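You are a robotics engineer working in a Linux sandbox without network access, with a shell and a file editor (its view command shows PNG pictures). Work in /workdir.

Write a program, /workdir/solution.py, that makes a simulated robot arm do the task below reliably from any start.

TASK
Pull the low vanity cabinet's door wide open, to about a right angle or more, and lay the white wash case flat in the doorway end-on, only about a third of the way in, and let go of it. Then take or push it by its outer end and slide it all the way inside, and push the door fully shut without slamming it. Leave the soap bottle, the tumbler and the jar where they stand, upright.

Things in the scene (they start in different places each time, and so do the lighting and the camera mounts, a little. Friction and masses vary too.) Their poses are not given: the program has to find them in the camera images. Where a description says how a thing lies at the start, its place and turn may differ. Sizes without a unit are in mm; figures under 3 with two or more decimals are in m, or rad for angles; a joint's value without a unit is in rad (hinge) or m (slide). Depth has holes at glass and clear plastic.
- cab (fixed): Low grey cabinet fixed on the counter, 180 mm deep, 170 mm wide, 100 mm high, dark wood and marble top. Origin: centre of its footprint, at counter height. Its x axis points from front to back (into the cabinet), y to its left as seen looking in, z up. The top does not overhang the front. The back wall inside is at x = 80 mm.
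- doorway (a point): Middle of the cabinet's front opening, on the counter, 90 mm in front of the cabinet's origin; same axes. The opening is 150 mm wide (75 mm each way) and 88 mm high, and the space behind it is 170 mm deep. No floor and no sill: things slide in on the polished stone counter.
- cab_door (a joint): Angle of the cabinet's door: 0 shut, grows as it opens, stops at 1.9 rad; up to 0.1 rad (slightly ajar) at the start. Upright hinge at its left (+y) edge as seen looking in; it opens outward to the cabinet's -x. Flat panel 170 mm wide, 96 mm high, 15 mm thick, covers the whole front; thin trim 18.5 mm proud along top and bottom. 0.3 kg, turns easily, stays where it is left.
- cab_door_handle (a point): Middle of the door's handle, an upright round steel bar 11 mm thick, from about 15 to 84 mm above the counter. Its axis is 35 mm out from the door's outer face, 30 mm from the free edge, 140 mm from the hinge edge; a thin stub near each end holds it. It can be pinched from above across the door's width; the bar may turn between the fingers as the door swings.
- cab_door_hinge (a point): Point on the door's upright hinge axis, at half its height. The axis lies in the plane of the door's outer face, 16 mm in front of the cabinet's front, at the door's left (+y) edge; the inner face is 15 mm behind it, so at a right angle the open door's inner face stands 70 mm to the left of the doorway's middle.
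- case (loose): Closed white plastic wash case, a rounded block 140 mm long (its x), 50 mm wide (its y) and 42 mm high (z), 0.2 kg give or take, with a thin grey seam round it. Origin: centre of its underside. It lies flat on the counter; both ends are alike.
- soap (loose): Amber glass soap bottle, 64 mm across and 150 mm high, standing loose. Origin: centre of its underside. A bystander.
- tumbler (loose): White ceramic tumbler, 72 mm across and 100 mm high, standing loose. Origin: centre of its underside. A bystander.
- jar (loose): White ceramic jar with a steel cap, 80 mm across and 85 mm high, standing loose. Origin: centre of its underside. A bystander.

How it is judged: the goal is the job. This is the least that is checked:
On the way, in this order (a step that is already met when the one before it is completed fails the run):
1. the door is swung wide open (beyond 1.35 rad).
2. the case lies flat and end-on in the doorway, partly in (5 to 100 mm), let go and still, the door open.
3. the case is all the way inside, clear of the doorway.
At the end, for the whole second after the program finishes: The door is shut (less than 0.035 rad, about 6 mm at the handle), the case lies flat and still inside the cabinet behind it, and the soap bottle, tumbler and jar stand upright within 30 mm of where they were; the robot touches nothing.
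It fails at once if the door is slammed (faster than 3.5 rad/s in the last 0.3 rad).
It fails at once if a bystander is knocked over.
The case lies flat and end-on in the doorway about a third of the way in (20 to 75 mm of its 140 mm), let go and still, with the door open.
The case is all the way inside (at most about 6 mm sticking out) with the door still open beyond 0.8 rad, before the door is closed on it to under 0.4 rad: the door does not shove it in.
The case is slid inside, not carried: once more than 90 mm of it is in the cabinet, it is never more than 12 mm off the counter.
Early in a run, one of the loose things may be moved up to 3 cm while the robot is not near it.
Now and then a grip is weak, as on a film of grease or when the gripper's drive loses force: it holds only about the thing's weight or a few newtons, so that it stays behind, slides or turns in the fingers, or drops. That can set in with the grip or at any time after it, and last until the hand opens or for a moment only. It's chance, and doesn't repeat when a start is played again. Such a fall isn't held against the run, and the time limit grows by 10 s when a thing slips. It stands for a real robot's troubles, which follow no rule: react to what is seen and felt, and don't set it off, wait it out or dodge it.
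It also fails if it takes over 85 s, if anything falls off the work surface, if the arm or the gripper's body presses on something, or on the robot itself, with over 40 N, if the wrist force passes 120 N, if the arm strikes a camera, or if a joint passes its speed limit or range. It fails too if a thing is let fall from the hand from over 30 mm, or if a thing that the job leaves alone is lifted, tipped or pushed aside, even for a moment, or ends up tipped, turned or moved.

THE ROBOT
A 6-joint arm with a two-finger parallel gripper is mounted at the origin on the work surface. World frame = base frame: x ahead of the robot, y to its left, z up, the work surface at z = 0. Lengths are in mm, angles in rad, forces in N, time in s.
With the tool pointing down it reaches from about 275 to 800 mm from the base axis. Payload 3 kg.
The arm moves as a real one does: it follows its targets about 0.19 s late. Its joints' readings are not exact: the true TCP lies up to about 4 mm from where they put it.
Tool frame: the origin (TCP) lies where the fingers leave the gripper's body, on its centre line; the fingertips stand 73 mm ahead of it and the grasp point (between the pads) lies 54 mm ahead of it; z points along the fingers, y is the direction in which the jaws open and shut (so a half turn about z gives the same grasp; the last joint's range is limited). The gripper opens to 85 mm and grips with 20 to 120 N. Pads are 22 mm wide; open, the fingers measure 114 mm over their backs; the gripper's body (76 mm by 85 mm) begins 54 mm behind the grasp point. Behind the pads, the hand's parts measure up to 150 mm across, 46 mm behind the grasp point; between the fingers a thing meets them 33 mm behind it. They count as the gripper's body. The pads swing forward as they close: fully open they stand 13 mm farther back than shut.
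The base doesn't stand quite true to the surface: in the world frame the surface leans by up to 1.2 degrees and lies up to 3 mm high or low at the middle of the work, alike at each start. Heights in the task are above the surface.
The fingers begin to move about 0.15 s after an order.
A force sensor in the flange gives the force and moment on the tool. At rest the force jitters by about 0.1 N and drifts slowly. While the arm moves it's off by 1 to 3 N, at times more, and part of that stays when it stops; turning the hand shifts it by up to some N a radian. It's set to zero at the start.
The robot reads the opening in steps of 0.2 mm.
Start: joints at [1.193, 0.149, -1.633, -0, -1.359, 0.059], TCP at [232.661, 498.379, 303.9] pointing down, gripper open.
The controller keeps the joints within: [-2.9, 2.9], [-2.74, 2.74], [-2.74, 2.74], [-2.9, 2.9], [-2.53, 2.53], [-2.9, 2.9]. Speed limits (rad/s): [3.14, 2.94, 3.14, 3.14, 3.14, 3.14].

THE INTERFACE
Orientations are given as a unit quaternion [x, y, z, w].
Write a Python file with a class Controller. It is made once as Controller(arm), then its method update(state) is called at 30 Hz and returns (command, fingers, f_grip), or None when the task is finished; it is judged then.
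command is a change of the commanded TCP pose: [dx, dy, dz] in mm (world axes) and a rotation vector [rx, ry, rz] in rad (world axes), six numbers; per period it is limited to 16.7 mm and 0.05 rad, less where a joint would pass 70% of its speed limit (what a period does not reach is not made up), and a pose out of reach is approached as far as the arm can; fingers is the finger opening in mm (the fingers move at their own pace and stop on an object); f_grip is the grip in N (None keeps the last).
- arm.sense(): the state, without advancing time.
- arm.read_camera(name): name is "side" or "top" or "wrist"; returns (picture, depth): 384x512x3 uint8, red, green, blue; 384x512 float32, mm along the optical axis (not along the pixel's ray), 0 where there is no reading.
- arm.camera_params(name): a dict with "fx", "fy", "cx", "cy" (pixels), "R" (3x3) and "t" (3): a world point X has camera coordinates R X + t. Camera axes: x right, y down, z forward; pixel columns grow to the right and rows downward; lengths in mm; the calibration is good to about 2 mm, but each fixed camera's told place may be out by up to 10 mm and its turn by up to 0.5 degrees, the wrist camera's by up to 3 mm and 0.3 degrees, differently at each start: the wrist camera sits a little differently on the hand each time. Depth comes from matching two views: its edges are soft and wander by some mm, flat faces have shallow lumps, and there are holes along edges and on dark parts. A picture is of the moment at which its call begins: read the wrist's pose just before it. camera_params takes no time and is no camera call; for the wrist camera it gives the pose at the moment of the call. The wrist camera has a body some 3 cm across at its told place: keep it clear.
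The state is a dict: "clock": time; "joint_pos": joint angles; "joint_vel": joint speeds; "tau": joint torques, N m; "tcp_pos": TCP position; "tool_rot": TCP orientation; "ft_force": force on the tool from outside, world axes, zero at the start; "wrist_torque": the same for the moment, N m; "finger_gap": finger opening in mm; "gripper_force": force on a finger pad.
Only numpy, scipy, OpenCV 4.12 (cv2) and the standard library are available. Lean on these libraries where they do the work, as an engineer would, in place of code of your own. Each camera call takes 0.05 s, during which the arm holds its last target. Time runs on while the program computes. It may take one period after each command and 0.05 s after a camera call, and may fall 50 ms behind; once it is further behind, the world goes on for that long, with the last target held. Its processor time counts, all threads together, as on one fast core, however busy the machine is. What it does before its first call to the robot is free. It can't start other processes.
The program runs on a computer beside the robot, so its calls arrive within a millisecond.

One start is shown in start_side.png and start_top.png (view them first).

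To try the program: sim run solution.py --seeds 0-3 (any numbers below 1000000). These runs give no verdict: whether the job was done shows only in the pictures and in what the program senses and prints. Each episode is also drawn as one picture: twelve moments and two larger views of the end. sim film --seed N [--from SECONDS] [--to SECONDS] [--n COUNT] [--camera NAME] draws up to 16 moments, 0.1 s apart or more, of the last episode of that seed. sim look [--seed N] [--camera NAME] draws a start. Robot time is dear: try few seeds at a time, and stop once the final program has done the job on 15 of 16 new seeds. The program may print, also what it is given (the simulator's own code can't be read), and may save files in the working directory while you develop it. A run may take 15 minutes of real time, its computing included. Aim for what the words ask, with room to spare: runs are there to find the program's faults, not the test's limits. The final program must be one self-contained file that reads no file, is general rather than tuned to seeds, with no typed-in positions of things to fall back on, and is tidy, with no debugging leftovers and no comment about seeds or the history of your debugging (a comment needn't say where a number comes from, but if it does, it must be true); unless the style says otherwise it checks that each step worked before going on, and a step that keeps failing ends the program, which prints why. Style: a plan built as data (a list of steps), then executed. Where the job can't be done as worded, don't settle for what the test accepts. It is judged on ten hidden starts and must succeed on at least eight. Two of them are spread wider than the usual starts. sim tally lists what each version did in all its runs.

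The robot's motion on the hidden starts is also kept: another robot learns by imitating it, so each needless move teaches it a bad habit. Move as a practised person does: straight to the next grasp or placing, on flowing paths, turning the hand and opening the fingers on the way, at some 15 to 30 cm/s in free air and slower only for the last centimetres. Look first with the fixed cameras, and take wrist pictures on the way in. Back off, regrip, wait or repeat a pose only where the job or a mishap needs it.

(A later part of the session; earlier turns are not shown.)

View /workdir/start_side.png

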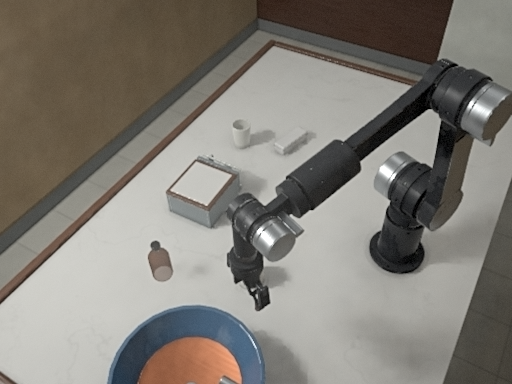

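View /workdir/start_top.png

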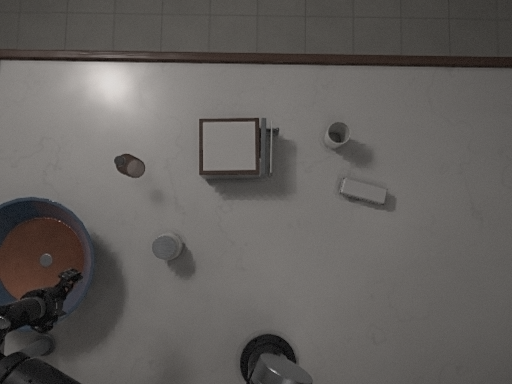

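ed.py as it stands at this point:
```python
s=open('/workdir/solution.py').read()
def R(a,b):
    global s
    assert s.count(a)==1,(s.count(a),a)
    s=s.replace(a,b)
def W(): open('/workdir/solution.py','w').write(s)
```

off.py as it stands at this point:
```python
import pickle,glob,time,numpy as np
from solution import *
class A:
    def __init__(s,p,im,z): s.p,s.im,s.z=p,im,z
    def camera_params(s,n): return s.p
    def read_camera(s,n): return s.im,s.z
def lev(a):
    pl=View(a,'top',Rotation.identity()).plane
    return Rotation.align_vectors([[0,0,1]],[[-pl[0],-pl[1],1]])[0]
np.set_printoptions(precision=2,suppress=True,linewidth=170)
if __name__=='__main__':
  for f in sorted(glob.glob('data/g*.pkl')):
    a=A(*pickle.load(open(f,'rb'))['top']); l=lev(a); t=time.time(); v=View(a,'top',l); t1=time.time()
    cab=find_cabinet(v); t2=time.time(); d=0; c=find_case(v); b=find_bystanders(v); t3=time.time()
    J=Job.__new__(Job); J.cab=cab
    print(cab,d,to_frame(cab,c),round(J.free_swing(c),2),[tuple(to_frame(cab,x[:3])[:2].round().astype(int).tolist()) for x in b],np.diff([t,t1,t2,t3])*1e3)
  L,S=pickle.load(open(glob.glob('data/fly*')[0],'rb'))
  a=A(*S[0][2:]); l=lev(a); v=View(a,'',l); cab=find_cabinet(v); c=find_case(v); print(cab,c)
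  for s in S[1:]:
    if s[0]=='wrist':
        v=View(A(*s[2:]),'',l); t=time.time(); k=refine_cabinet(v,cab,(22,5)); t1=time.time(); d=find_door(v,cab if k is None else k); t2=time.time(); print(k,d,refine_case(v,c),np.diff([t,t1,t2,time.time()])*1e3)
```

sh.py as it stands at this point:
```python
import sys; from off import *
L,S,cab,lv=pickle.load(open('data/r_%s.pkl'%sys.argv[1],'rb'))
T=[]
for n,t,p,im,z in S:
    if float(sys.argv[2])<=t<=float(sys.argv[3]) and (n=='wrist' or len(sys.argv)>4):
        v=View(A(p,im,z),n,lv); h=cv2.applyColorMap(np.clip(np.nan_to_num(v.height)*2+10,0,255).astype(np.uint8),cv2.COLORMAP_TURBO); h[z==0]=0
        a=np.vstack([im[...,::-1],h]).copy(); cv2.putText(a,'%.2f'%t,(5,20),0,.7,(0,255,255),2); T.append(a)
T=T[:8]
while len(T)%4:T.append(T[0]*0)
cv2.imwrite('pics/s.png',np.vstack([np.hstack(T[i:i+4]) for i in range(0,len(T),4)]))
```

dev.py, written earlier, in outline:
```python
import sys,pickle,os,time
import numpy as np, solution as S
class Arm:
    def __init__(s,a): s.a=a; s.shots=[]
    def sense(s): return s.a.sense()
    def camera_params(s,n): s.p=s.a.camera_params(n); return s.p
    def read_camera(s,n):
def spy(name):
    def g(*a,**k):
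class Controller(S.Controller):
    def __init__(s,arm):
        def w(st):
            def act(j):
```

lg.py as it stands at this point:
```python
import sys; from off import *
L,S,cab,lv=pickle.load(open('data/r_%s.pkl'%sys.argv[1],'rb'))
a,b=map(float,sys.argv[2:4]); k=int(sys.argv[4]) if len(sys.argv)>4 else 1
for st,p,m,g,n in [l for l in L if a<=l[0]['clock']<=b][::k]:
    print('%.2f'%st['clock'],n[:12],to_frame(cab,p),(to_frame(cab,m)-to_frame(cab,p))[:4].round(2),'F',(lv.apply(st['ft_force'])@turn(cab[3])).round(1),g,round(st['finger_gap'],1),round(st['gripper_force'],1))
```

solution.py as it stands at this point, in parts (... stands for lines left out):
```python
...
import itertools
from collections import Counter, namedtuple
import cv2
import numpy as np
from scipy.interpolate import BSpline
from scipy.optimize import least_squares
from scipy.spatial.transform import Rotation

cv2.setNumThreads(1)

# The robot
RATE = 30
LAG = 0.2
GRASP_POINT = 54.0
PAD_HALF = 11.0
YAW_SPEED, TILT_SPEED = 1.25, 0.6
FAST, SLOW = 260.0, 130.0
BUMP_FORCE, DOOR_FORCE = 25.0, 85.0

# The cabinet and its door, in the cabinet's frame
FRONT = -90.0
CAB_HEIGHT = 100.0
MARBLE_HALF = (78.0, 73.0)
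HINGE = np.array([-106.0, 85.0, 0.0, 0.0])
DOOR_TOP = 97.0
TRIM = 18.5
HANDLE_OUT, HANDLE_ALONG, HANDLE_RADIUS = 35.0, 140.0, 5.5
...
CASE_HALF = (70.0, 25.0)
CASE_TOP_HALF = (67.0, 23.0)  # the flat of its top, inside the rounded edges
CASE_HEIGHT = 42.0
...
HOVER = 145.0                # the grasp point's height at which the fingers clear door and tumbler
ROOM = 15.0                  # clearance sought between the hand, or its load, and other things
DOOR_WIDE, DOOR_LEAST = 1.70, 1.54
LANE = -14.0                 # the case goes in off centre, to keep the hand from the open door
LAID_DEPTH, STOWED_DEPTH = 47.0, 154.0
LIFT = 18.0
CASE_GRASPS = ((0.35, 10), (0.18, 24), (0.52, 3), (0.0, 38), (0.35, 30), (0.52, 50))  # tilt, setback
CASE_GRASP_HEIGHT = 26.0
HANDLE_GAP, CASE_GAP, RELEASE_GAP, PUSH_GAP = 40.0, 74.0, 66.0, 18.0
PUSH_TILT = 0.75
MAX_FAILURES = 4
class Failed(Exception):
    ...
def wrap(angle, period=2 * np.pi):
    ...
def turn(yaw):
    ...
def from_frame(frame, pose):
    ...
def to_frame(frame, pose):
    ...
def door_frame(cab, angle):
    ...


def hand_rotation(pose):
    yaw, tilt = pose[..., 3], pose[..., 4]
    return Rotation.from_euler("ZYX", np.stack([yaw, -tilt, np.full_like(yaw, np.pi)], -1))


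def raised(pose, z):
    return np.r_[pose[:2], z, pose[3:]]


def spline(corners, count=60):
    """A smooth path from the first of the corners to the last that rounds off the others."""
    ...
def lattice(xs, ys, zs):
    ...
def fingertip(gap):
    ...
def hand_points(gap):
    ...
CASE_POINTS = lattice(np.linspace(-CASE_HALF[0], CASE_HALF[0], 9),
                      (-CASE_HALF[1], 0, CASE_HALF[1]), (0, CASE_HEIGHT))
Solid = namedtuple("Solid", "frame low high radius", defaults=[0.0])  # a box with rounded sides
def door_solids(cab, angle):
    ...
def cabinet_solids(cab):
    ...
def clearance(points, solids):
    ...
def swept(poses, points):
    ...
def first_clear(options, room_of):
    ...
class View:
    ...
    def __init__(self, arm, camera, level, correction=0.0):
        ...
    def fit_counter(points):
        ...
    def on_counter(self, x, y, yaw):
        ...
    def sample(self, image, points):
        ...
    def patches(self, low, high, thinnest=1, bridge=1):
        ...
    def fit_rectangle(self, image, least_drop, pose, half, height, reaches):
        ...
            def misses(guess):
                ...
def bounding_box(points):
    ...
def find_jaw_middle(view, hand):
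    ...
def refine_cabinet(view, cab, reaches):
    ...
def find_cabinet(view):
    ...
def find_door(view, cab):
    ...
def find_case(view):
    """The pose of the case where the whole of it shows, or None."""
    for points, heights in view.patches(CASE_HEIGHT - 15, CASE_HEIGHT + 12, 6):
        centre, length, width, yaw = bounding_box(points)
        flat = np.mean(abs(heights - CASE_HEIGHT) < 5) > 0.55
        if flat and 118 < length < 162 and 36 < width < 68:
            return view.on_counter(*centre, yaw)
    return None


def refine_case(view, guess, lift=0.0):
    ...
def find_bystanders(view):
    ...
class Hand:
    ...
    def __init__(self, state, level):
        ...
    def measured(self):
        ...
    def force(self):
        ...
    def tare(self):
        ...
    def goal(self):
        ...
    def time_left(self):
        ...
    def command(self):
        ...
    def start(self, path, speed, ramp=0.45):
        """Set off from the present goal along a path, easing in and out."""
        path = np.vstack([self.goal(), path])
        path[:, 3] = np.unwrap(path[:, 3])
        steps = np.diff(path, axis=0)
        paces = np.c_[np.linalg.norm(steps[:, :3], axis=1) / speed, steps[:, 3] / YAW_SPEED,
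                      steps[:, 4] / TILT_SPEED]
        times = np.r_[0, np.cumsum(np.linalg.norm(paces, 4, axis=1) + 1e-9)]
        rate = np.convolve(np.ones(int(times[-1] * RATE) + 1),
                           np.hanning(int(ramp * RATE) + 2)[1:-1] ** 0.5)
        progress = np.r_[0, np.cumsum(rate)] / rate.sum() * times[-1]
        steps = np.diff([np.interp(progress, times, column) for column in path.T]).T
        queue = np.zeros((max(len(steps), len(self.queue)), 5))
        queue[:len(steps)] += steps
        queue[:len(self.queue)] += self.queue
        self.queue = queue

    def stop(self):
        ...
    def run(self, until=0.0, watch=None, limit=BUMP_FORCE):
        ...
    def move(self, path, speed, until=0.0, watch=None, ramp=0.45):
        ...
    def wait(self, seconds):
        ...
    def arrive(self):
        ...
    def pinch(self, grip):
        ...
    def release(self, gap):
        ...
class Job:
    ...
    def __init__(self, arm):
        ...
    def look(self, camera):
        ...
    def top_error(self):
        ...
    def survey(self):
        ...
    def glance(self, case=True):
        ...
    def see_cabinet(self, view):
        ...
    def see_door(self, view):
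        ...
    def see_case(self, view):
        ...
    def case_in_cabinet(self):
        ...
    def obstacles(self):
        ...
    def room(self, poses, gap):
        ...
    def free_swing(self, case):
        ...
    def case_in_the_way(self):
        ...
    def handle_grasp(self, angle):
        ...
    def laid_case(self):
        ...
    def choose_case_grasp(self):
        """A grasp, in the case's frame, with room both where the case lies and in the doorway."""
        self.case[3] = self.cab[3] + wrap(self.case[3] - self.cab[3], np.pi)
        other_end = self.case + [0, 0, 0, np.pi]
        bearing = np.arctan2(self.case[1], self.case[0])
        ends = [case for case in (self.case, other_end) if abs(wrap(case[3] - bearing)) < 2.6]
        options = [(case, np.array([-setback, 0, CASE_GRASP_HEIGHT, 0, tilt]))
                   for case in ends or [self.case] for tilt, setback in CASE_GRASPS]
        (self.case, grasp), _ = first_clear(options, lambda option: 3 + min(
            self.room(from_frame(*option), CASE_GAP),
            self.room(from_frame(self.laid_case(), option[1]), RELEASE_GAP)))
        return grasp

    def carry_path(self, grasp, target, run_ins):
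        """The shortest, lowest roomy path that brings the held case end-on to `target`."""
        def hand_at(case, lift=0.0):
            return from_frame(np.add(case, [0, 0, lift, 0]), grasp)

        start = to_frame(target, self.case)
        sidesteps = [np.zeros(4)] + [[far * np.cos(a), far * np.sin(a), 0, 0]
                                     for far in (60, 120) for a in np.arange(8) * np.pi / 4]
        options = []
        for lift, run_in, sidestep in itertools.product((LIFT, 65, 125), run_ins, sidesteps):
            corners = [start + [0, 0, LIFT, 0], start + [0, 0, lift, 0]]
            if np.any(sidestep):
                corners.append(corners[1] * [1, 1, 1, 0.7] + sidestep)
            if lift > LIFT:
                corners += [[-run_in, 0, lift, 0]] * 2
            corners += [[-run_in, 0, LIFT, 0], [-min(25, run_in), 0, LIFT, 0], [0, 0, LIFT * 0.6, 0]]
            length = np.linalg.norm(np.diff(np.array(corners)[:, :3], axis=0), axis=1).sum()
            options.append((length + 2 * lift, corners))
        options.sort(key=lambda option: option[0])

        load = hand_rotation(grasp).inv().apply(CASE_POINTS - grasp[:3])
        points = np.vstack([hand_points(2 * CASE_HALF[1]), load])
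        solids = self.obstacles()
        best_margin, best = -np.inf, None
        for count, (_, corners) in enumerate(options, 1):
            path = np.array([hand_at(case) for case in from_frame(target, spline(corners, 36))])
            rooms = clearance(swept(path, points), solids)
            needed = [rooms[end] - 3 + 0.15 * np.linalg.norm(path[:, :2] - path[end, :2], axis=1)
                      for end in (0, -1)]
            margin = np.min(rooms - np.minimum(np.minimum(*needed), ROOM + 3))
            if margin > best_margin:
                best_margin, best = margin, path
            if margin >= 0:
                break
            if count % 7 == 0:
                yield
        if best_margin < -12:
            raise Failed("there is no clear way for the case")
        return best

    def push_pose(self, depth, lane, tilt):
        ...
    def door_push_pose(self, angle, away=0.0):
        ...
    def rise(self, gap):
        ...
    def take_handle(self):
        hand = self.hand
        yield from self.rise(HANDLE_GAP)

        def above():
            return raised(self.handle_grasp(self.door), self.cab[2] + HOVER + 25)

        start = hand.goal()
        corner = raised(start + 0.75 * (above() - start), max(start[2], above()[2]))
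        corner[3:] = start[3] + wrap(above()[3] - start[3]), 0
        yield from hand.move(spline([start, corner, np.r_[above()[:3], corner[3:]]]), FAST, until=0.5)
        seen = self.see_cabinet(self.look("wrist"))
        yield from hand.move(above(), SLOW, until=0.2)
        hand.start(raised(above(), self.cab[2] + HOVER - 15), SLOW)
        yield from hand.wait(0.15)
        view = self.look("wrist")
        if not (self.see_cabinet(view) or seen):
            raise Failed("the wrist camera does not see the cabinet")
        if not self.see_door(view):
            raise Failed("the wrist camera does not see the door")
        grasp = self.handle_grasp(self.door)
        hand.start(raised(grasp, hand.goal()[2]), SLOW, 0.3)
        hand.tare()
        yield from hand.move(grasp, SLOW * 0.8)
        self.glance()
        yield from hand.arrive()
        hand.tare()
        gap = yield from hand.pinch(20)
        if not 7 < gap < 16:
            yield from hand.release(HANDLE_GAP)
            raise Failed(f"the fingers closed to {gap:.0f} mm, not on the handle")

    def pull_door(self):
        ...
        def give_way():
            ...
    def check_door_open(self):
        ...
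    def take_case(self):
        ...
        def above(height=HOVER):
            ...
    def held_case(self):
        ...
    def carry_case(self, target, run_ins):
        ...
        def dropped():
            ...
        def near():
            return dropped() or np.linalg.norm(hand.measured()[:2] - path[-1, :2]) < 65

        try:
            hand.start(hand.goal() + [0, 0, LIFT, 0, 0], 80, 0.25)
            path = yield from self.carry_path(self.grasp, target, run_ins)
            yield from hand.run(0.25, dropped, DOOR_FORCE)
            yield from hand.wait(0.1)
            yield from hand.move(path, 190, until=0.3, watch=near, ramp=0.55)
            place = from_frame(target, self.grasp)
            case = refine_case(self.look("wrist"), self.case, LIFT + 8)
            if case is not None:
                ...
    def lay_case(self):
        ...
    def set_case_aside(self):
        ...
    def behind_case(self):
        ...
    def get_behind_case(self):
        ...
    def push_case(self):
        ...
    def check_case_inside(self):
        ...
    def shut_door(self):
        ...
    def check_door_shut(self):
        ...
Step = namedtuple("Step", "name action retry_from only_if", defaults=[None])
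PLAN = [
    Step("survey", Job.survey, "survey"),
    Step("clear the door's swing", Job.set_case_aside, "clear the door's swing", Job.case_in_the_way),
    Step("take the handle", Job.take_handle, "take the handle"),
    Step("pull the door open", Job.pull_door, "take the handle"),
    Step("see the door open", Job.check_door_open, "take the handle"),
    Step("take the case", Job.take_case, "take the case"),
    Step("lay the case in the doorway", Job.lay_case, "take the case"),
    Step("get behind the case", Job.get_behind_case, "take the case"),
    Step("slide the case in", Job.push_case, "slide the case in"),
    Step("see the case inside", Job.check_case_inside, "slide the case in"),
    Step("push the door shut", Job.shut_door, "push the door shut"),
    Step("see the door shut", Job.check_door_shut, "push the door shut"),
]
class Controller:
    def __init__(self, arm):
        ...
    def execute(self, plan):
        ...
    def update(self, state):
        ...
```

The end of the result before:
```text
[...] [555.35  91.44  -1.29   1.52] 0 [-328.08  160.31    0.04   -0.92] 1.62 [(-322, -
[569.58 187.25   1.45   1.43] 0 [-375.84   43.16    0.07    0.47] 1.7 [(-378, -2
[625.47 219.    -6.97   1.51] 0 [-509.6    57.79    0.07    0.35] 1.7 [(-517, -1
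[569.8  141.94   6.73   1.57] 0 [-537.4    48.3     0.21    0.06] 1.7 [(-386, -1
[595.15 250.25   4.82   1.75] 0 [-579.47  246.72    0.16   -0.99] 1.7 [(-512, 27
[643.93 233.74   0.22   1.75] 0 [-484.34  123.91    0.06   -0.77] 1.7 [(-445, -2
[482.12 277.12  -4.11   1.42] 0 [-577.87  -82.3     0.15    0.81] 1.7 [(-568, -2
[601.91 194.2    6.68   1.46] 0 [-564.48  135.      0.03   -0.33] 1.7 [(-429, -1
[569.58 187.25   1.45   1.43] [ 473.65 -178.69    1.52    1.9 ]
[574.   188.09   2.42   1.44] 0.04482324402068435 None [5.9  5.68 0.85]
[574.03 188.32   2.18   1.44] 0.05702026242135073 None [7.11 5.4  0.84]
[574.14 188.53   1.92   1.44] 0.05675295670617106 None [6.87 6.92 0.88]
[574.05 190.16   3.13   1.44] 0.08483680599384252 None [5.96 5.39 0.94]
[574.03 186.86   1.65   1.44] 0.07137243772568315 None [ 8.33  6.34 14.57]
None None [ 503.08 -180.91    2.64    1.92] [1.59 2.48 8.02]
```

```bash
cd /workdir; python3 - <<'E'
from ed import *
R('''        view = self.look("wrist")
        self.see_cabinet(view)
        if not self.see_door(view):
            raise Failed("the wrist camera does not see the door")
        if self.door > 0.022:''','''        self.see_door(self.look("wrist"))
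        if self.door > 0.022:''')
R('''        angle = find_door(view, self.cab)
        if angle is not None:
            self.door = angle
        return angle is not None
''','''        angle = find_door(view, self.cab)
        if angle is None:
            raise Failed("the wrist camera does not see the door")
        self.door = angle
''')
R('''        if not self.see_door(self.look("wrist")):
            raise Failed("the wrist camera does not see the door")
''','''        self.see_door(self.look("wrist"))
''')
R('''        cab = refine_cabinet(view, self.cab, (22, 5))
        if cab is not None:
            self.case[:3] += (cab - self.cab)[:3]
            self.cab = cab
        return cab is not None
''','''        cab = refine_cabinet(view, self.cab, (22, 5)) if self.door < 0.3 else None
        if cab is not None:
            self.case[:3] += (cab - self.cab)[:3]
            self.cab = cab
''')
R('''        seen = self.see_cabinet(self.look("wrist"))
''','''        self.see_cabinet(self.look("wrist"))
''')
R('''        if not (self.see_cabinet(view) or seen):
            raise Failed("the wrist camera does not see the cabinet")
        if not self.see_door(view):
            raise Failed("the wrist camera does not see the door")
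''','''        self.see_cabinet(view)
        if self.cab is self.cab_from_above:
            raise Failed("the wrist camera does not see the cabinet")
        self.see_door(view)
''')
W()
E
sim run dev.py --seeds 8-11 | grep -v drawn
```

```text
seed 8: ran (27.07 s, 0.17 s of it while the program computed)
  peaks (forces smoothed over 0.04 s; joint_speed as a share of its limit): {'wrist_N': 43.04, 'joint_speed': 0.41}
  printed:
    0.05 survey: Fmax 0.1 gap 85.4 jv 0.00 [-579.2   248.09   -0.15   -0.97] [array([-514.,   28.]), array([186.,  18.]), array([127., 184.])]
       2.87 find_door 0.082
    0.13 take the handle: Fmax 12.7 gap 9.9 jv 0.81
    4.33 pull the door open: Fmax 46.3 gap 25.9 jv 0.97
       7.27 find_door 1.702
    6.80 see the door open: Fmax 8.2 gap 39.9 jv 0.29
       8.78 refine_case [-569.38  224.52   -0.24   -1.  ]
       9.33 refine_case [-571.16  224.32   -0.24   -1.  ]
    7.27 take the case: Fmax 12.9 gap 49.4 jv 1.28 [-10.     0.    26.     0.     0.35]
       14.27 refine_case [-175.06  -13.64   16.82   -0.  ]
    10.87 lay the case in the doorway: Fmax 11.5 gap 60.0 jv 0.40
       16.52 refine_case [-116.68  -14.52    0.69    0.  ]
    15.35 get behind the case: Fmax 6.9 gap 60.3 jv 0.48
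    16.77 slide the case in: Fmax 7.7 gap 17.9 jv 0.15
       19.30 refine_case [-14.26 -15.27   0.19   0.01]
    18.57 see the case inside: Fmax 7.3 gap 17.9 jv 0.24
    19.30 push the door shut: Fmax 9.8 gap 2.9 jv 0.57
       25.55 find_door -0.004
    24.15 see the door shut: Fmax 12.5 gap 2.9 jv 0.20
    Done: the case is inside and the door is shut.
    /workdir/data/r_23.pkl
    clear cab/door/by: takehan:40/0/117 pullope:39/0/161 seeope:91/0/190 takecas:98/10/125 laydoo:15/14/32 getcas:14/10/118 slidein:17/18/117 seeins:15/17/212 pushshu:38/0/187 seeshu:45/5/227
seed 9: ran (26.37 s, 0.14 s of it while the program computed)
  peaks (forces smoothed over 0.04 s; joint_speed as a share of its limit): {'wrist_N': 41.74, 'joint_speed': 0.48}
  printed:
    0.05 survey: Fmax 0.3 gap 85.4 jv 0.00 [-485.24  124.87    0.02   -0.77] [array([-445.,  -29.]), array([213.,  79.]), array([110., 248.])]
       3.03 find_door 0.058
    0.13 take the handle: Fmax 37.0 gap 9.9 jv 0.78
    4.50 pull the door open: Fmax 44.6 gap 25.7 jv 0.96
       7.47 find_door 1.71
    7.00 see the door open: Fmax 5.5 gap 39.9 jv 0.27
       8.65 refine_case [-471.21  100.87   -1.23   -0.81]
       9.20 refine_case [-473.08  100.59   -1.09   -0.8 ]
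    7.47 take the case: Fmax 14.5 gap 49.4 jv 1.52 [-10.     0.    26.     0.     0.35]
       13.73 refine_case None
    10.73 lay the case in the doorway: Fmax 13.8 gap 60.0 jv 0.33
       15.98 refine_case [-119.12  -14.75   -1.19   -0.01]
    14.82 get behind the case: Fmax 3.4 gap 60.3 jv 0.46
    16.23 slide the case in: Fmax 2.4 gap 17.9 jv 0.16
       18.73 refine_case [-15.04 -13.83  -0.73   0.03]
    18.00 see the case inside: Fmax 2.6 gap 17.9 jv 0.22
    18.73 push the door shut: Fmax 5.2 gap 2.9 jv 0.58
       24.88 find_door -0.001
    23.52 see the door shut: Fmax 8.2 gap 2.9 jv 0.20
    Done: the case is inside and the door is shut.
    /workdir/data/r_4527.pkl
    clear cab/door/by: takehan:38/0/110 pullope:38/0/106 seeope:92/0/165 takecas:100/8/63 laydoo:16/14/31 getcas:14/11/53 slidein:17/18/53 seeins:15/17/150 pushshu:38/0/123 seeshu:46/5/199
seed 10: ran (26.9 s, 0.23 s of it while the program computed)
  peaks (forces smoothed over 0.04 s; joint_speed as a share of its limit): {'wrist_N': 44.41, 'joint_speed': 0.55}
  printed:
    0.05 survey: Fmax 0.1 gap 85.4 jv 0.00 [-562.68  134.83    0.02   -0.35] [array([-429., -146.]), array([241.,  71.]), array([128., 232.])]
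       2.97 find_door 0.046
    0.13 take the handle: Fmax 4.9 gap 9.9 jv 0.66
    4.43 pull the door open: Fmax 48.8 gap 25.7 jv 1.03
       7.40 find_door 1.703
    6.93 see the door open: Fmax 3.6 gap 39.9 jv 0.31
       9.02 refine_case [-574.96  123.35    2.54   -0.33]
       9.57 refine_case [-577.13  122.78    2.76   -0.33]
    7.40 take the case: Fmax 14.6 gap 49.4 jv 1.72 [-10.     0.    26.     0.     0.35]
       14.10 refine_case [-176.91  -13.17   18.7     0.  ]
    11.10 lay the case in the doorway: Fmax 14.3 gap 60.0 jv 0.34
       16.35 refine_case [-115.72  -14.06   -0.29    0.  ]
    15.18 get behind the case: Fmax 1.7 gap 60.3 jv 0.64
    16.60 slide the case in: Fmax 5.7 gap 17.9 jv 0.18
       19.13 refine_case [-14.21 -13.72  -0.93   0.01]
    18.40 see the case inside: Fmax 2.3 gap 17.9 jv 0.29
    19.13 push the door shut: Fmax 3.8 gap 2.9 jv 0.61
       25.32 find_door 0.002
    23.92 see the door shut: Fmax 8.9 gap 2.9 jv 0.21
    Done: the case is inside and the door is shut.
    /workdir/data/r_789.pkl
    clear cab/door/by: takehan:38/0/122 pullope:38/0/147 seeope:90/0/232 takecas:97/9/208 laydoo:14/14/67 getcas:13/12/78 slidein:17/17/77 seeins:15/17/158 pushshu:39/0/154 seeshu:45/5/191
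seed 11: ran (26.67 s, 0.11 s of it while the program computed)
  peaks (forces smoothed over 0.04 s; joint_speed as a share of its limit): {'wrist_N': 44.96, 'joint_speed': 0.49}
  printed:
    0.05 survey: Fmax 0.3 gap 85.4 jv 0.00 [-576.66  -82.16    0.29    0.73] [array([-567., -282.]), array([184.,  -7.]), array([ 96., 171.])]
       2.43 find_door 0.003
    0.13 take the handle: Fmax 49.0 gap 10.2 jv 0.67
    3.93 pull the door open: Fmax 49.1 gap 25.9 jv 1.16
       6.97 find_door 1.704
    6.50 see the door open: Fmax 3.8 gap 39.9 jv 0.37
       8.55 refine_case [-536.2   -68.9    -1.33   -2.37]
       9.13 refine_case [-536.63  -70.02   -1.36   -2.37]
    6.97 take the case: Fmax 16.2 gap 49.6 jv 0.59 [-10.     0.    26.     0.     0.35]
       13.67 refine_case [-173.01  -16.85    0.14   -0.05]
    10.70 lay the case in the doorway: Fmax 9.7 gap 60.5 jv 1.53
       16.05 refine_case [-119.51  -15.29   -0.13   -0.  ]
    14.88 get behind the case: Fmax 4.6 gap 60.3 jv 0.93
    16.30 slide the case in: Fmax 6.4 gap 17.9 jv 0.24
       18.77 refine_case [-13.92 -13.18  -0.48   0.01]
    18.03 see the case inside: Fmax 5.3 gap 17.9 jv 0.38
    18.77 push the door shut: Fmax 4.2 gap 2.9 jv 0.73
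       25.22 find_door -0.009
    23.82 see the door shut: Fmax 8.6 gap 2.9 jv 0.24
    Done: the case is inside and the door is shut.
    /workdir/data/r_4633.pkl
    clear cab/door/by: takehan:33/0/136 pullope:34/0/212 seeope:89/0/228 takecas:98/11/143 laydoo:18/14/143 getcas:17/13/210 slidein:17/17/206 seeins:15/18/206 pushshu:36/0/220 seeshu:43/4/220
4 run
```

```bash
cd /workdir; python3 lg.py 4527 3.9 4.7 2; python3 lg.py 4633 3.3 4.2 2; python3 lg.py 4527 11 15 8;  cat > sp.py <<'E'
import sys; from off import *
R=[]
for f in sys.argv[1:]:
    L,S,cab,lv=pickle.load(open('data/r_%s.pkl'%f,'rb'))
    t=np.array([l[0]['clock'] for l in L]); M=np.array([l[2] for l in L]); Q=np.array([l[0]['joint_pos'] for l in L])
    print(f,cab,Q.min(0),Q.max(0))
    v=np.linalg.norm(np.gradient(M[:,:3],t,axis=0),axis=1); im=np.full((330,2000,3),255,np.uint8)
    for y in(0,100,200,300): cv2.line(im,(0,320-y),(2000,320-y),(200,200,200))
    for y,c in((v,(0,0,255)),(M[:,2],(255,0,0)),([l[0]['finger_gap'] for l in L],(0,150,0)),(abs(np.gradient(np.unwrap(M[:,3]),t))*100,(0,160,255))):
        cv2.polylines(im,[np.c_[t*70,320-np.array(y)].astype(np.int32)],False,c,2)
    for i in range(1,len(L)):
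        if L[i][4]!=L[i-1][4]: cv2.line(im,(int(t[i]*70),0),(int(t[i]*70),330),(0,0,0)); cv2.putText(im,L[i][4][:13],(int(t[i]*70),15+i%3*14),0,.45,0)
    R.append(im)
cv2.imwrite('pics/t.png',np.vstack(R))
E
python3 sp.py 23 4527 789 4633; python3 sh.py 4527 9 16
```

View /workdir/pics/t.png

View /workdir/pics/s.png

```text
3.92 take the han [-151.07  -52.61   78.09   -0.06    0.  ] [ 0.13 -0.03  8.49  0.  ] F [ 1.1 -0.1 -0.4] 40.0 39.9 0.0
3.98 take the han [-151.07  -52.61   78.     -0.06    0.  ] [ 0.12 -0.04  4.94  0.  ] F [ 2.3 -0.5 -0.8] 40.0 39.9 0.0
4.10 take the han [-151.07  -52.61   78.     -0.06    0.  ] [ 0.08 -0.1   1.8   0.  ] F [ 2.5 -0.6 -1. ] 0.0 39.9 0.0
4.17 take the han [-151.07  -52.61   78.     -0.06    0.  ] [ 0.07 -0.17  1.28  0.  ] F [ 2.4 -0.5 -0.9] 0.0 39.9 0.0
4.23 take the han [-151.07  -52.61   78.     -0.06    0.  ] [ 0.05 -0.25  1.14  0.  ] F [ 2.4 -0.5 -0.8] 0.0 38.7 0.0
4.30 take the han [-151.07  -52.61   78.     -0.06    0.  ] [ 0.04 -0.28  1.08  0.  ] F [ 2.5 -0.2 -0.6] 0.0 29.3 0.0
4.37 take the han [-151.07  -52.61   78.     -0.06    0.  ] [ 0.03 -0.25  0.99  0.  ] F [ 2.8 -0.4 -0.9] 0.0 19.1 0.0
4.43 take the han [-151.07  -52.61   78.     -0.06    0.  ] [0.33 0.67 0.69 0.  ] F [13.  29.2 18.6] 0.0 9.9 26.5
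4.50 pull the doo [-151.15  -52.59   78.     -0.06    0.  ] [0.29 0.87 0.73 0.  ] F [ 6.9 11.5 18.1] 0.0 9.9 26.0
4.57 pull the doo [-151.79  -52.21   78.13   -0.06    0.  ] [0.9  0.5  0.61 0.01] F [ 6.4 11.6 18. ] 0.0 9.9 25.9
4.63 pull the doo [-153.57  -51.44   78.25   -0.08    0.  ] [ 2.64 -0.26  0.48  0.02] F [ 6.  11.8 18.1] 0.0 9.9 26.0
4.70 pull the doo [-156.84  -50.13   78.38   -0.1     0.  ] [ 5.9  -1.56  0.35  0.04] F [ 5.9 12.  18.2] 0.0 9.9 26.0
3.32 take the han [-143.36  -54.91   78.09   -0.     -0.  ] [ 0.69 -0.49  9.3   0.  ] F [-0.1 -0.9  0.1] 40.0 39.9 0.0
3.38 take the han [-143.36  -54.91   78.     -0.     -0.  ] [ 0.51 -0.32  5.43  0.  ] F [ 0.6 -0.4 -0.3] 40.0 39.9 0.0
3.50 take the han [-143.36  -54.91   78.     -0.     -0.  ] [ 0.38 -0.24  2.01  0.  ] F [ 0.6 -1.1  0.7] 0.0 39.9 0.0
3.57 take the han [-143.36  -54.91   78.     -0.     -0.  ] [ 0.36 -0.28  1.41  0.  ] F [-0.1 -1.   0.9] 0.0 39.9 0.0
3.63 take the han [-143.36  -54.91   78.     -0.     -0.  ] [ 0.37 -0.33  1.2   0.  ] F [ 0.  -0.8  0.6] 0.0 39.9 0.0
3.70 take the han [-143.36  -54.91   78.     -0.     -0.  ] [ 0.37 -0.34  1.1   0.  ] F [-0.1 -0.7  0.7] 0.0 34.1 0.0
3.77 take the han [-143.36  -54.91   78.     -0.     -0.  ] [ 0.35 -0.3   1.    0.  ] F [ 0.  -1.   0.6] 0.0 24.2 0.0
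3.83 take the han [-143.36  -54.91   78.     -0.     -0.  ] [ 0.31 -0.17  0.88  0.  ] F [0.9 0.3 2.3] 0.0 14.3 3.4
3.90 take the han [-143.36  -54.91   78.     -0.     -0.  ] [-0.35  1.52  0.54  0.  ] F [ 4.4 20.5 31.2] 0.0 10.4 21.7
3.97 pull the doo [-143.64  -54.7    78.1    -0.      0.  ] [0.02 1.31 0.46 0.  ] F [ 6.4 18.5 29.5] 0.0 10.2 21.4
4.03 pull the doo [-144.78  -54.11   78.31   -0.01    0.  ] [1.14 0.72 0.25 0.01] F [ 6.3 18.9 29.9] 0.0 10.2 21.5
4.10 pull the doo [-147.28  -53.12   78.52   -0.03    0.  ] [ 3.64 -0.26  0.04  0.03] F [ 5.9 19.  29.9] 0.0 10.2 21.5
4.17 pull the doo [-151.37  -51.56   78.73   -0.06    0.  ] [ 7.73 -1.81 -0.18  0.06] F [ 5.9 19.5 30.2] 0.0 10.2 21.5
11.00 lay the case [-480.02  107.79   39.59   -0.8     0.35] [ -0.13  -0.53 -13.44   0.  ] F [-2.6  2.7 13.2] 0.0 49.4 51.1
11.27 lay the case [-480.    107.79   43.33   -0.8     0.35] [ 1.99  0.4  -7.14 -0.  ] F [-0.6  0.8 -2.6] 0.0 49.4 49.3
11.53 lay the case [-478.22  107.74   62.04   -0.8     0.35] [ -0.39   1.2  -18.27  -0.01] F [-1.3  0.3 -3.5] 0.0 49.4 49.3
11.80 lay the case [-447.87  106.56   89.91   -0.67    0.35] [-28.87   4.22 -20.4   -0.12] F [-0.4  0.8 -3.1] 0.0 49.4 49.3
12.07 lay the case [-400.72   91.22   90.05   -0.52    0.35] [-42.72   9.49   5.35  -0.12] F [-1.5  0.8 -2.9] 0.0 49.4 49.3
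12.33 lay the case [-355.31   70.25   90.24   -0.4     0.35] [-37.59  15.54   3.64  -0.1 ] F [ 0.7 -0.3 -2.8] 0.0 49.4 49.3
12.60 lay the case [-310.64   47.56   90.44   -0.29    0.35] [-34.69  19.21   1.03  -0.09] F [ 0.9 -0.1 -3.9] 0.0 49.4 49.2
12.87 lay the case [-266.23   24.33   90.65   -0.18    0.35] [-35.22  18.46   0.46  -0.08] F [ 0.2 -0.  -2.3] 0.0 49.4 49.2
13.13 lay the case [-221.83    1.07   90.86   -0.07    0.35] [-35.39  18.27   0.46  -0.08] F [ 0.4  1.3 -2.2] 0.0 49.4 49.2
13.40 lay the case [-193.    -14.     73.2     0.      0.35] [-19.89  10.04  18.36  -0.05] F [ 1.4  0.6 -3. ] 0.0 49.4 49.2
13.67 lay the case [-163.26  -14.     43.8     0.      0.35] [-28.84  -1.19  21.55   0.  ] F [ 0.7 -0.9 -2.2] 0.0 49.4 49.2
13.98 lay the case [-128.36  -14.     37.67    0.      0.35] [-24.24   1.31   1.6    0.  ] F [ 0.9 -0.7 -2.8] 0.0 49.4 49.2
14.25 lay the case [-123.    -14.     28.63    0.      0.35] [-3.46  0.18  6.8   0.  ] F [ 2.2  0.3 -3. ] 0.0 49.4 49.2
14.52 lay the case [-123.    -14.     26.      0.      0.35] [-0.59 -1.95  7.24  0.  ] F [ 1.1 -0.3 -3.1] 0.0 49.4 49.2
14.78 lay the case [-123.    -14.     26.      0.      0.35] [-0.25 -0.46  1.86  0.  ] F [ 1.6 -0.   0.2] 66.0 55.2 0.0
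23 [591.38 254.45  -0.46   1.76] [-0.77  0.02 -2.01 -0.01 -1.41 -2.19] [ 1.19  0.85 -1.26  0.75 -0.98  0.06]
4527 [630.68 230.14   3.24   1.75] [-0.51  0.11 -1.91 -0.02 -1.48 -2.16] [ 1.19  0.94 -1.08  0.73 -1.03  0.06]
789 [599.5  193.95   0.41   1.47] [-0.85 -0.11 -2.18 -0.01 -1.36 -2.18] [ 1.19  0.66 -1.45  0.84 -0.98  0.25]
4633 [490.62 271.65   0.76   1.41] [-0.34 -0.47 -2.47 -0.43 -1.36 -2.23] [ 1.19  0.37 -1.63  0.96 -0.5   0.96]
```

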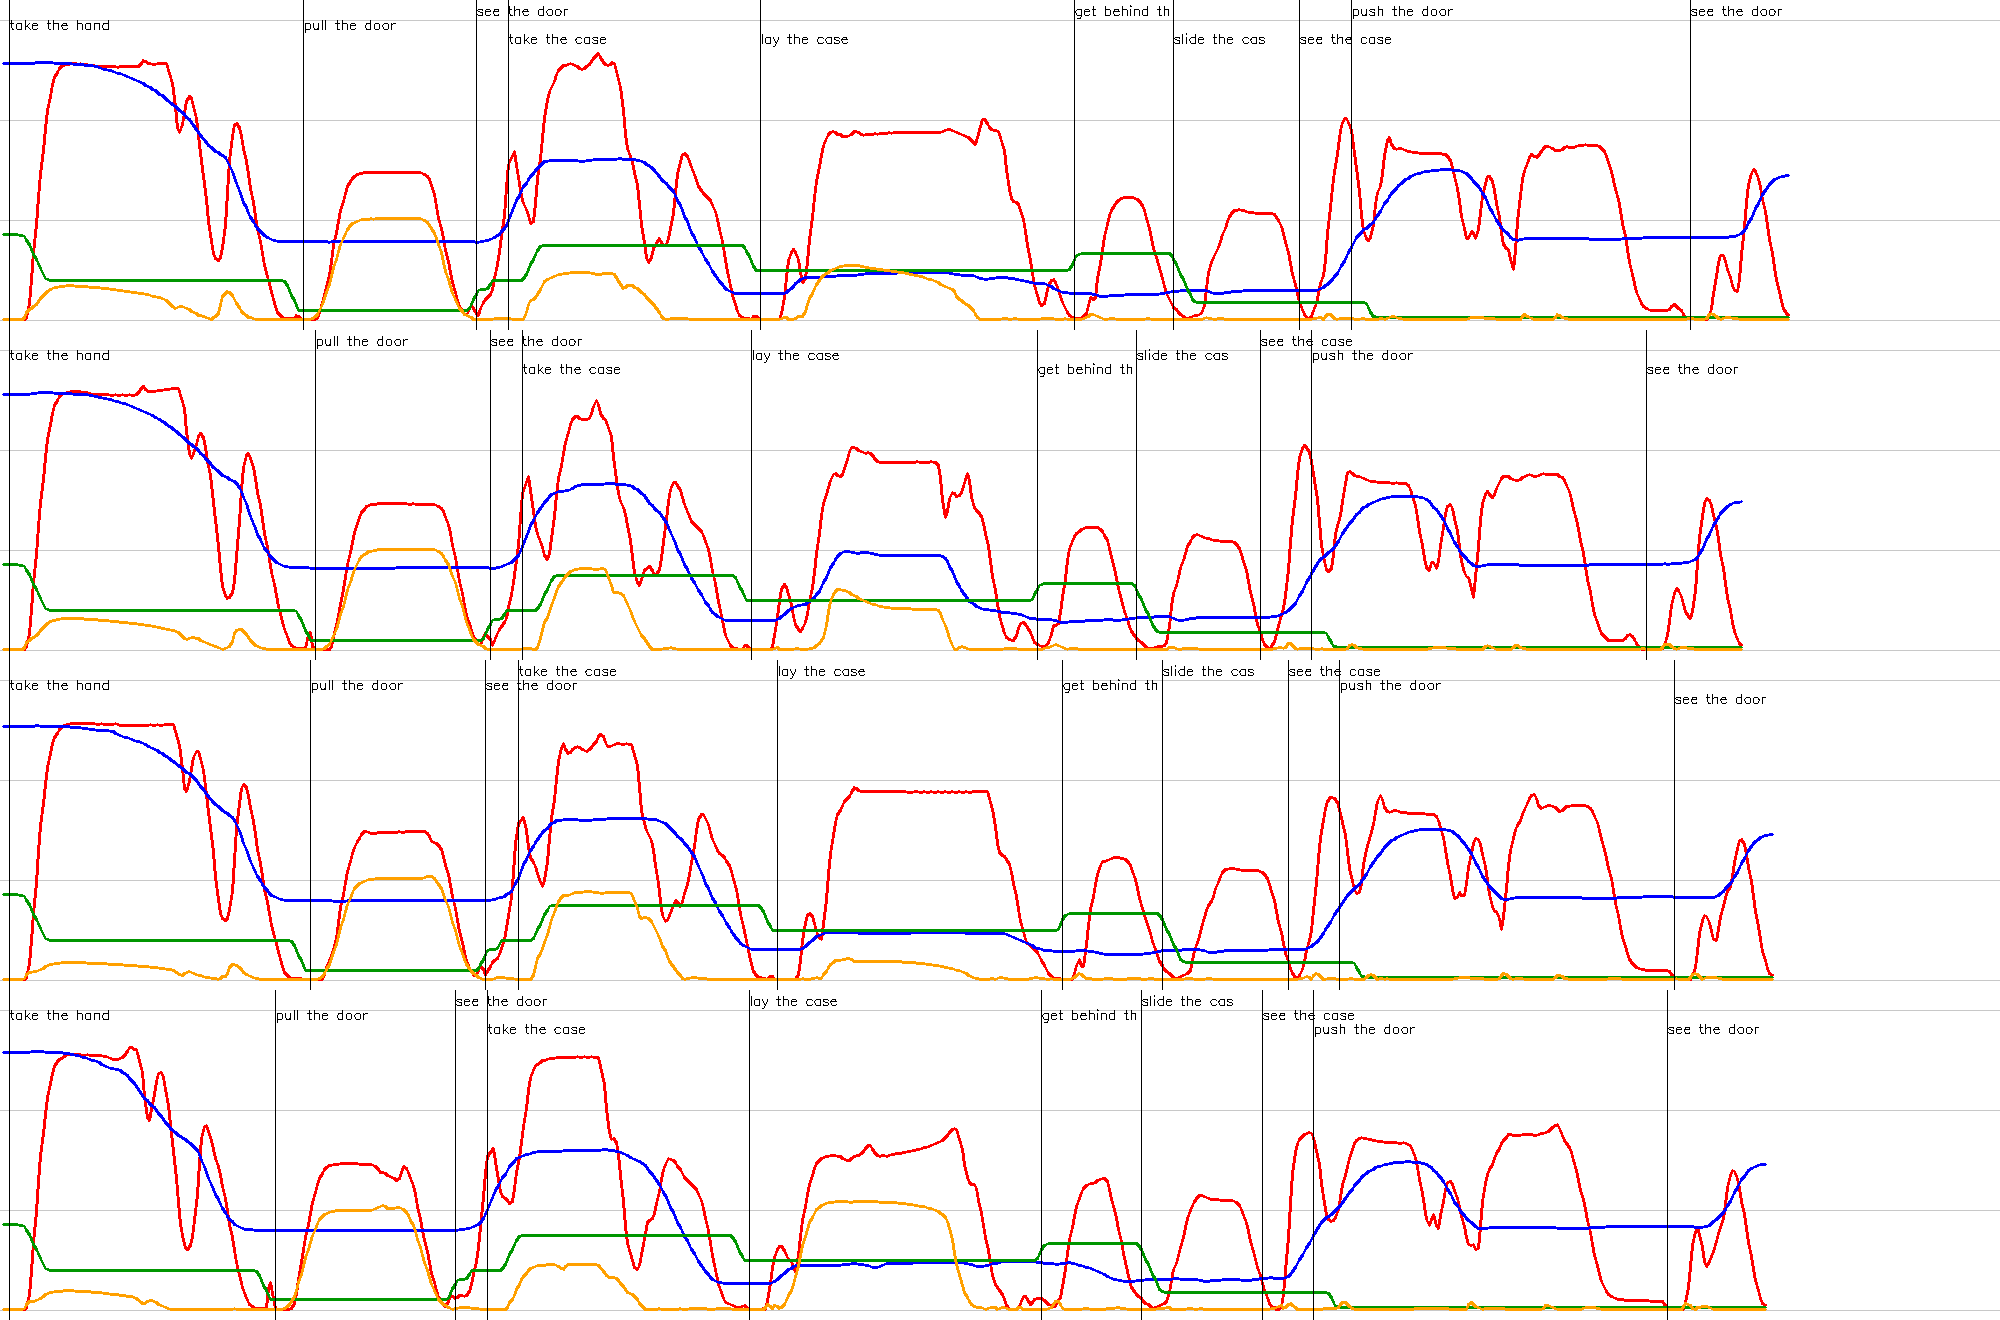

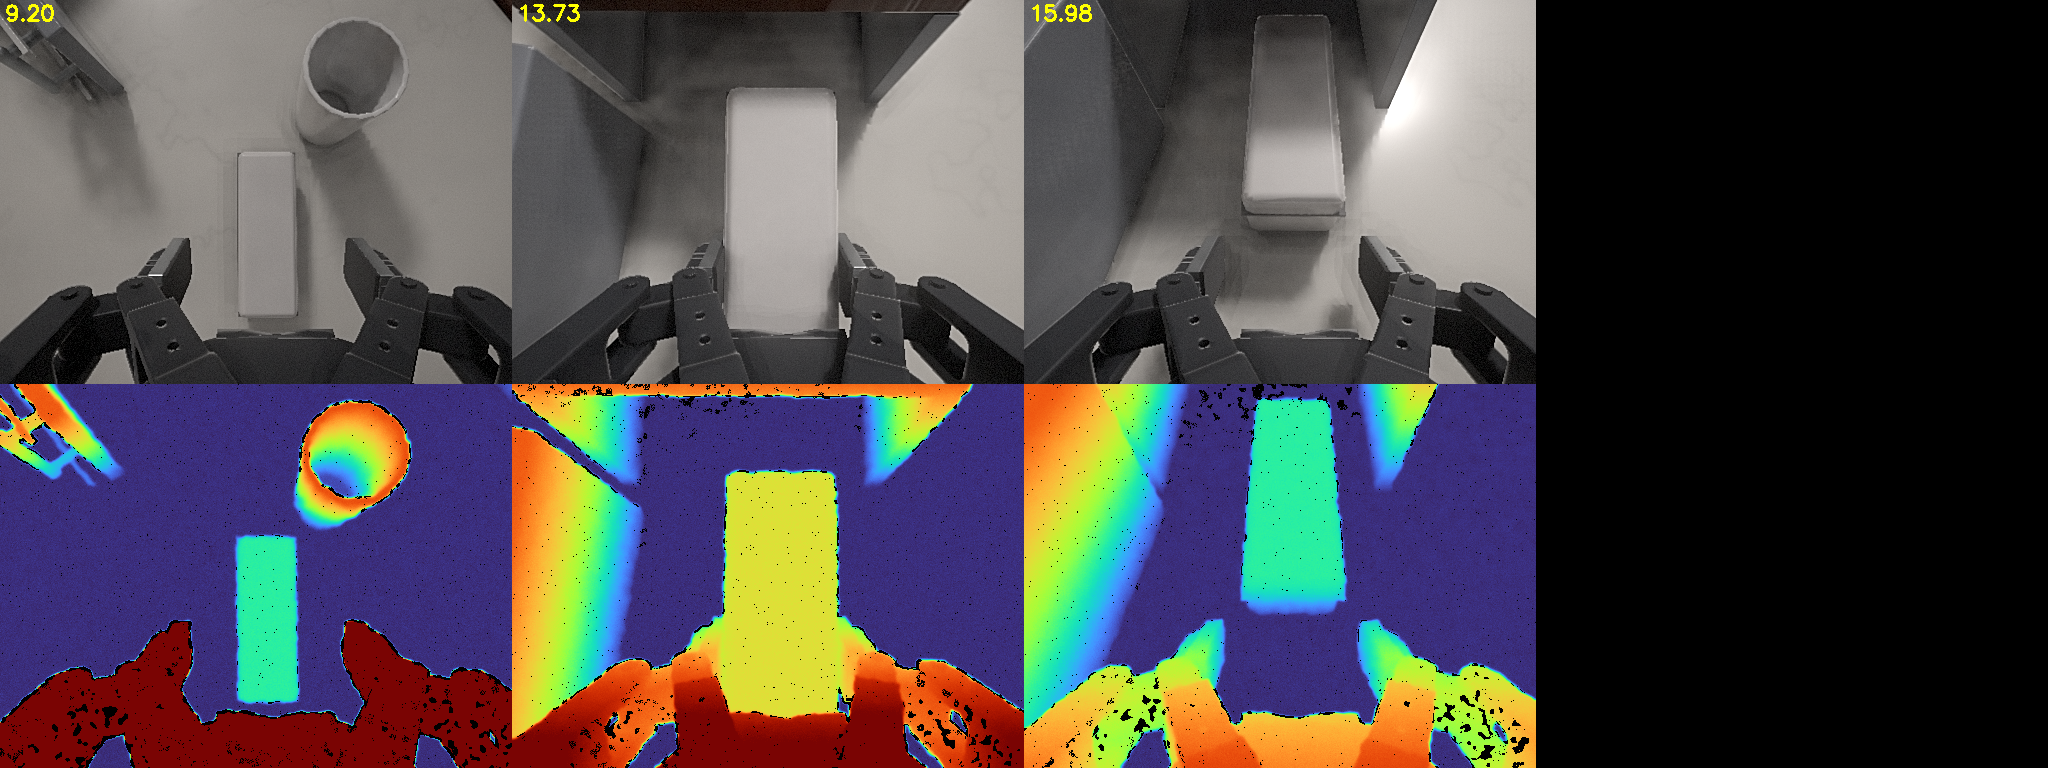

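```bash
cd /workdir; python3 - <<'E'
from ed import *
R('''def raised(pose, z):''','''def unwound(pose):
    """The yaw of a pose (or of each of an array) within half a turn of its bearing from the base.

    The last joint cannot turn through the opposite bearing, so this fixes which way the hand turns.
    """
    bearing = np.arctan2(pose[..., 1], pose[..., 0])
    return bearing + wrap(pose[..., 3] - bearing)


def reachable(pose):
    """Whether a hand pose keeps the last joint in its range and the wrist off the base."""
    wrist = pose[:2] - turn(pose[3])[:2, 0] * WRIST_LENGTH * np.sin(pose[4])
    return abs(wrap(pose[3] - np.arctan2(pose[1], pose[0]))) < 2.6 and np.linalg.norm(wrist) > 290


def raised(pose, z):''')
R("PAD_HALF = 11.0","WRIST_LENGTH = 320.0         # from the grasp point to the wrist's joints, roughly\nPAD_HALF = 11.0")
R("        path[:, 3] = np.unwrap(path[:, 3])\n","        path[:, 3] = unwound(path)\n")
R('''        other_end = self.case + [0, 0, 0, np.pi]
        bearing = np.arctan2(self.case[1], self.case[0])
        ends = [case for case in (self.case, other_end) if abs(wrap(case[3] - bearing)) < 2.6]
        options = [(case, np.array([-setback, 0, CASE_GRASP_HEIGHT, 0, tilt]))
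                   for case in ends or [self.case] for tilt, setback in CASE_GRASPS]
''','''        options = [(case, np.array([-setback, 0, CASE_GRASP_HEIGHT, 0, tilt]))
                   for case in (self.case, self.case + [0, 0, 0, np.pi])
                   for tilt, setback in CASE_GRASPS]
        options = [option for option in options if reachable(from_frame(*option))]
        if not options:
            raise Failed("the case is out of reach")
''')
R('''        start = to_frame(target, self.case)
''','''        start = to_frame(target, self.case)
        start[3] = unwound(self.case) - unwound(target)
''')
R('''        def hand_at(case, lift=0.0):
            return from_frame(np.add(case, [0, 0, lift, 0]), grasp)

''','')
R("np.array([hand_at(case) for case in","np.array([from_frame(case, grasp) for case in")
R('''            case = refine_case(self.look("wrist"), self.case, LIFT + 8)
''','''            case = refine_case(self.look("wrist"), self.case, hand.measured()[2] - place[2] + 10)
''')
R('''        flat = np.mean(abs(heights - CASE_HEIGHT) < 5) > 0.55
        if flat and 118 < length < 162 and 36 < width < 68:''','''        flat = np.mean(abs(heights - np.median(heights)) < 5) > 0.5
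        if flat and 118 < length < 165 and 36 < width < 70:''')
R('''        yield from hand.move(above(), SLOW, until=0.2)
        hand.start(raised(above(), self.cab[2] + HOVER - 15), SLOW)
        yield from hand.wait(0.15)
''','''        yield from hand.move(above(), SLOW, until=0.35)
        hand.start(raised(above(), self.cab[2] + HOVER - 10), SLOW * 0.7)
        yield from hand.wait(0.3)
''')
W()
E
cat > mis.py <<'E'
import sys; sys.path.insert(0,'/workdir')
import dev, solution as S, numpy as np
class Controller(dev.Controller):
    def __init__(s,arm):
        super().__init__(arm); s.n={}
        s.mode=open('/workdir/mode').read().split()
        if 'aside' in s.mode:
            f=S.Job.free_swing; S.Job.free_swing=lambda j,c: f(j,c+np.r_[S.turn(j.cab[3])@[55,-25,0],0])
    def update(s,st):
        r=super().update(st)
        if r is None: return r
        n=s.n[s.cur]=s.n.get(s.cur,0)+1
        if 'door' in s.mode and s.cur.startswith('pull') and 22<n<36: return r[0],24,r[2]
        if 'drop' in s.mode and s.cur.startswith('lay') and 28<n<48: return r[0],58,r[2]
        if 'slip' in s.mode and s.cur.startswith('lay') and 28<n<34: return r[0],56,r[2]
        return r
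E
echo door drop > mode; sim run mis.py --seeds 12-13 | grep -v drawn; echo aside slip > mode;  sim run mis.py --seeds 5
```

```text
seed 12: ran (36.7 s, 0.3 s of it while the program computed)
  peaks (forces smoothed over 0.04 s; joint_speed as a share of its limit): {'wrist_N': 40.63, 'joint_speed': 0.52}
  printed:
    0.05 survey: Fmax 0.4 gap 85.4 jv 0.00 [-381.47  134.77    0.06    0.52] [array([-413.,  -98.]), array([220.,  97.]), array([150., 253.])]
       3.27 find_door 0.03
    0.13 take the handle: Fmax 3.8 gap 9.9 jv 0.65
    4.80 pull the door open: Fmax 45.5 gap 25.9 jv 0.93
    6.6 s, pull the door open: the handle slipped from the fingers
       7.58 find_door 0.527
    6.60 take the handle: Fmax 16.4 gap 9.9 jv 0.74
    9.22 pull the door open: Fmax 27.8 gap 25.7 jv 0.99
       11.72 find_door 1.656
    11.25 see the door open: Fmax 3.1 gap 39.9 jv 0.32
       13.60 refine_case [-368.67  143.29    2.79    0.49]
       14.12 refine_case [-370.01  142.99    2.92    0.5 ]
    11.72 take the case: Fmax 17.7 gap 49.4 jv 1.64 [-10.     0.    26.     0.     0.35]
    15.65 lay the case in the doorway: Fmax 19.2 gap 69.7 jv 0.69
    18.0 s, lay the case in the doorway: the case slipped from the fingers
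       18.45 refine_case [-379.98  148.03    3.63    0.43]
       19.60 refine_case [-380.22  150.53    3.03    0.45]
    17.98 take the case: Fmax 15.7 gap 49.4 jv 0.45 [-10.     0.    26.     0.     0.35]
       24.13 refine_case [-174.73  -13.74   16.76   -0.  ]
    21.13 lay the case in the doorway: Fmax 16.9 gap 60.0 jv 0.56
       26.38 refine_case [-117.38  -14.23    1.03   -0.  ]
    25.22 get behind the case: Fmax 1.9 gap 60.3 jv 0.53
    26.63 slide the case in: Fmax 2.5 gap 17.9 jv 0.16
       29.17 refine_case [-13.79 -13.97   0.23   0.01]
    28.43 see the case inside: Fmax 2.0 gap 17.9 jv 0.25
    29.17 push the door shut: Fmax 6.5 gap 2.9 jv 0.60
       35.05 find_door -0.0
    33.68 see the door shut: Fmax 9.8 gap 2.9 jv 0.20
    Done: the case is inside and the door is shut.
    /workdir/data/r_2633.pkl
    clear cab/door/by: takehan:36/0/114 pullope:37/0/106 seeope:93/0/187 takecas:101/13/37 laydoo:16/13/40 getcas:14/10/39 slidein:17/17/38 seeins:15/17/127 pushshu:39/0/118 seeshu:47/5/168
seed 13: ran (34.8 s, 0.27 s of it while the program computed)
  peaks (forces smoothed over 0.04 s; joint_speed as a share of its limit): {'wrist_N': 48.71, 'joint_speed': 0.66}
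  printed:
    0.05 survey: Fmax 0.2 gap 85.4 jv 0.00 [-447.77   82.75    0.14    0.51] [array([-366., -147.]), array([352.,  52.]), array([206., 165.])]
       3.03 find_door 0.003
    0.13 take the handle: Fmax 18.6 gap 9.9 jv 0.70
    4.57 pull the door open: Fmax 52.1 gap 25.9 jv 0.89
    6.4 s, pull the door open: the handle slipped from the fingers
       7.35 find_door 0.503
    6.37 take the handle: Fmax 4.2 gap 9.9 jv 0.69
    8.95 pull the door open: Fmax 21.1 gap 25.7 jv 0.96
       11.48 find_door 1.656
    11.02 see the door open: Fmax 6.0 gap 39.9 jv 0.35
       12.60 refine_case [-461.     87.15    0.78   -2.57]
       13.15 refine_case [-462.09   86.82    0.5    -2.57]
    11.48 take the case: Fmax 22.0 gap 49.4 jv 0.81 [-10.     0.    26.     0.     0.35]
    14.82 lay the case in the doorway: Fmax 23.3 gap 68.0 jv 2.07
    18.3 s, lay the case in the doorway: the hand bumped into something
       19.05 refine_case [-179.85  -17.95   -0.2    -0.25]
       19.73 refine_case [-179.81  -17.53   -0.28   -0.25]
    18.32 take the case: Fmax 19.1 gap 49.4 jv 0.61 [-10.     0.    26.     0.     0.35]
       21.70 refine_case [-179.38  -16.09    2.46   -0.26]
    21.30 lay the case in the doorway: Fmax 17.8 gap 60.0 jv 0.58
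       24.45 refine_case [-117.05  -14.29   -0.41   -0.  ]
    23.28 get behind the case: Fmax 5.0 gap 60.3 jv 0.61
    24.70 slide the case in: Fmax 7.3 gap 17.9 jv 0.18
       27.23 refine_case [-15.28 -15.12  -0.5   -0.01]
    26.50 see the case inside: Fmax 5.4 gap 17.9 jv 0.27
    27.23 push the door shut: Fmax 6.3 gap 2.9 jv 0.60
       33.18 find_door 0.002
    31.82 see the door shut: Fmax 11.1 gap 2.9 jv 0.22
    Done: the case is inside and the door is shut.
    /workdir/data/r_4352.pkl
    clear cab/door/by: takehan:34/0/98 pullope:34/0/98 seeope:92/0/201 takecas:71/13/91 laydoo:14/13/40 getcas:12/9/54 slidein:17/18/54 seeins:15/17/115 pushshu:38/0/109 seeshu:46/5/134
2 run
seed 5: stopped at 10.47 s: the force at the wrist passed 120 N (10.47 s)
  peaks (forces smoothed over 0.04 s; joint_speed as a share of its limit): {'wrist_N': 122.32, 'joint_speed': 0.38}
  printed:
    0.05 survey: Fmax 0.3 gap 85.4 jv 0.00 [-328.36  157.65   -0.02   -0.97] [array([-324., -169.]), array([311.,  61.]), array([270., 209.])]
       3.22 refine_case [-320.31  153.4     2.36   -0.87]
       3.77 refine_case [-322.22  152.46    2.84   -0.87]
       6.50 refine_case [-348.33  159.96   21.92   -0.87]
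    0.13 clear the door's swing: Fmax 17.8 gap 60.3 jv 1.19
       10.37 find_door -0.01
    7.62 take the handle: Fmax 125.1 gap 49.4 jv 0.76
seed 5 drawn, picture: /workdir/pics/film_26_5.png
1 run
```

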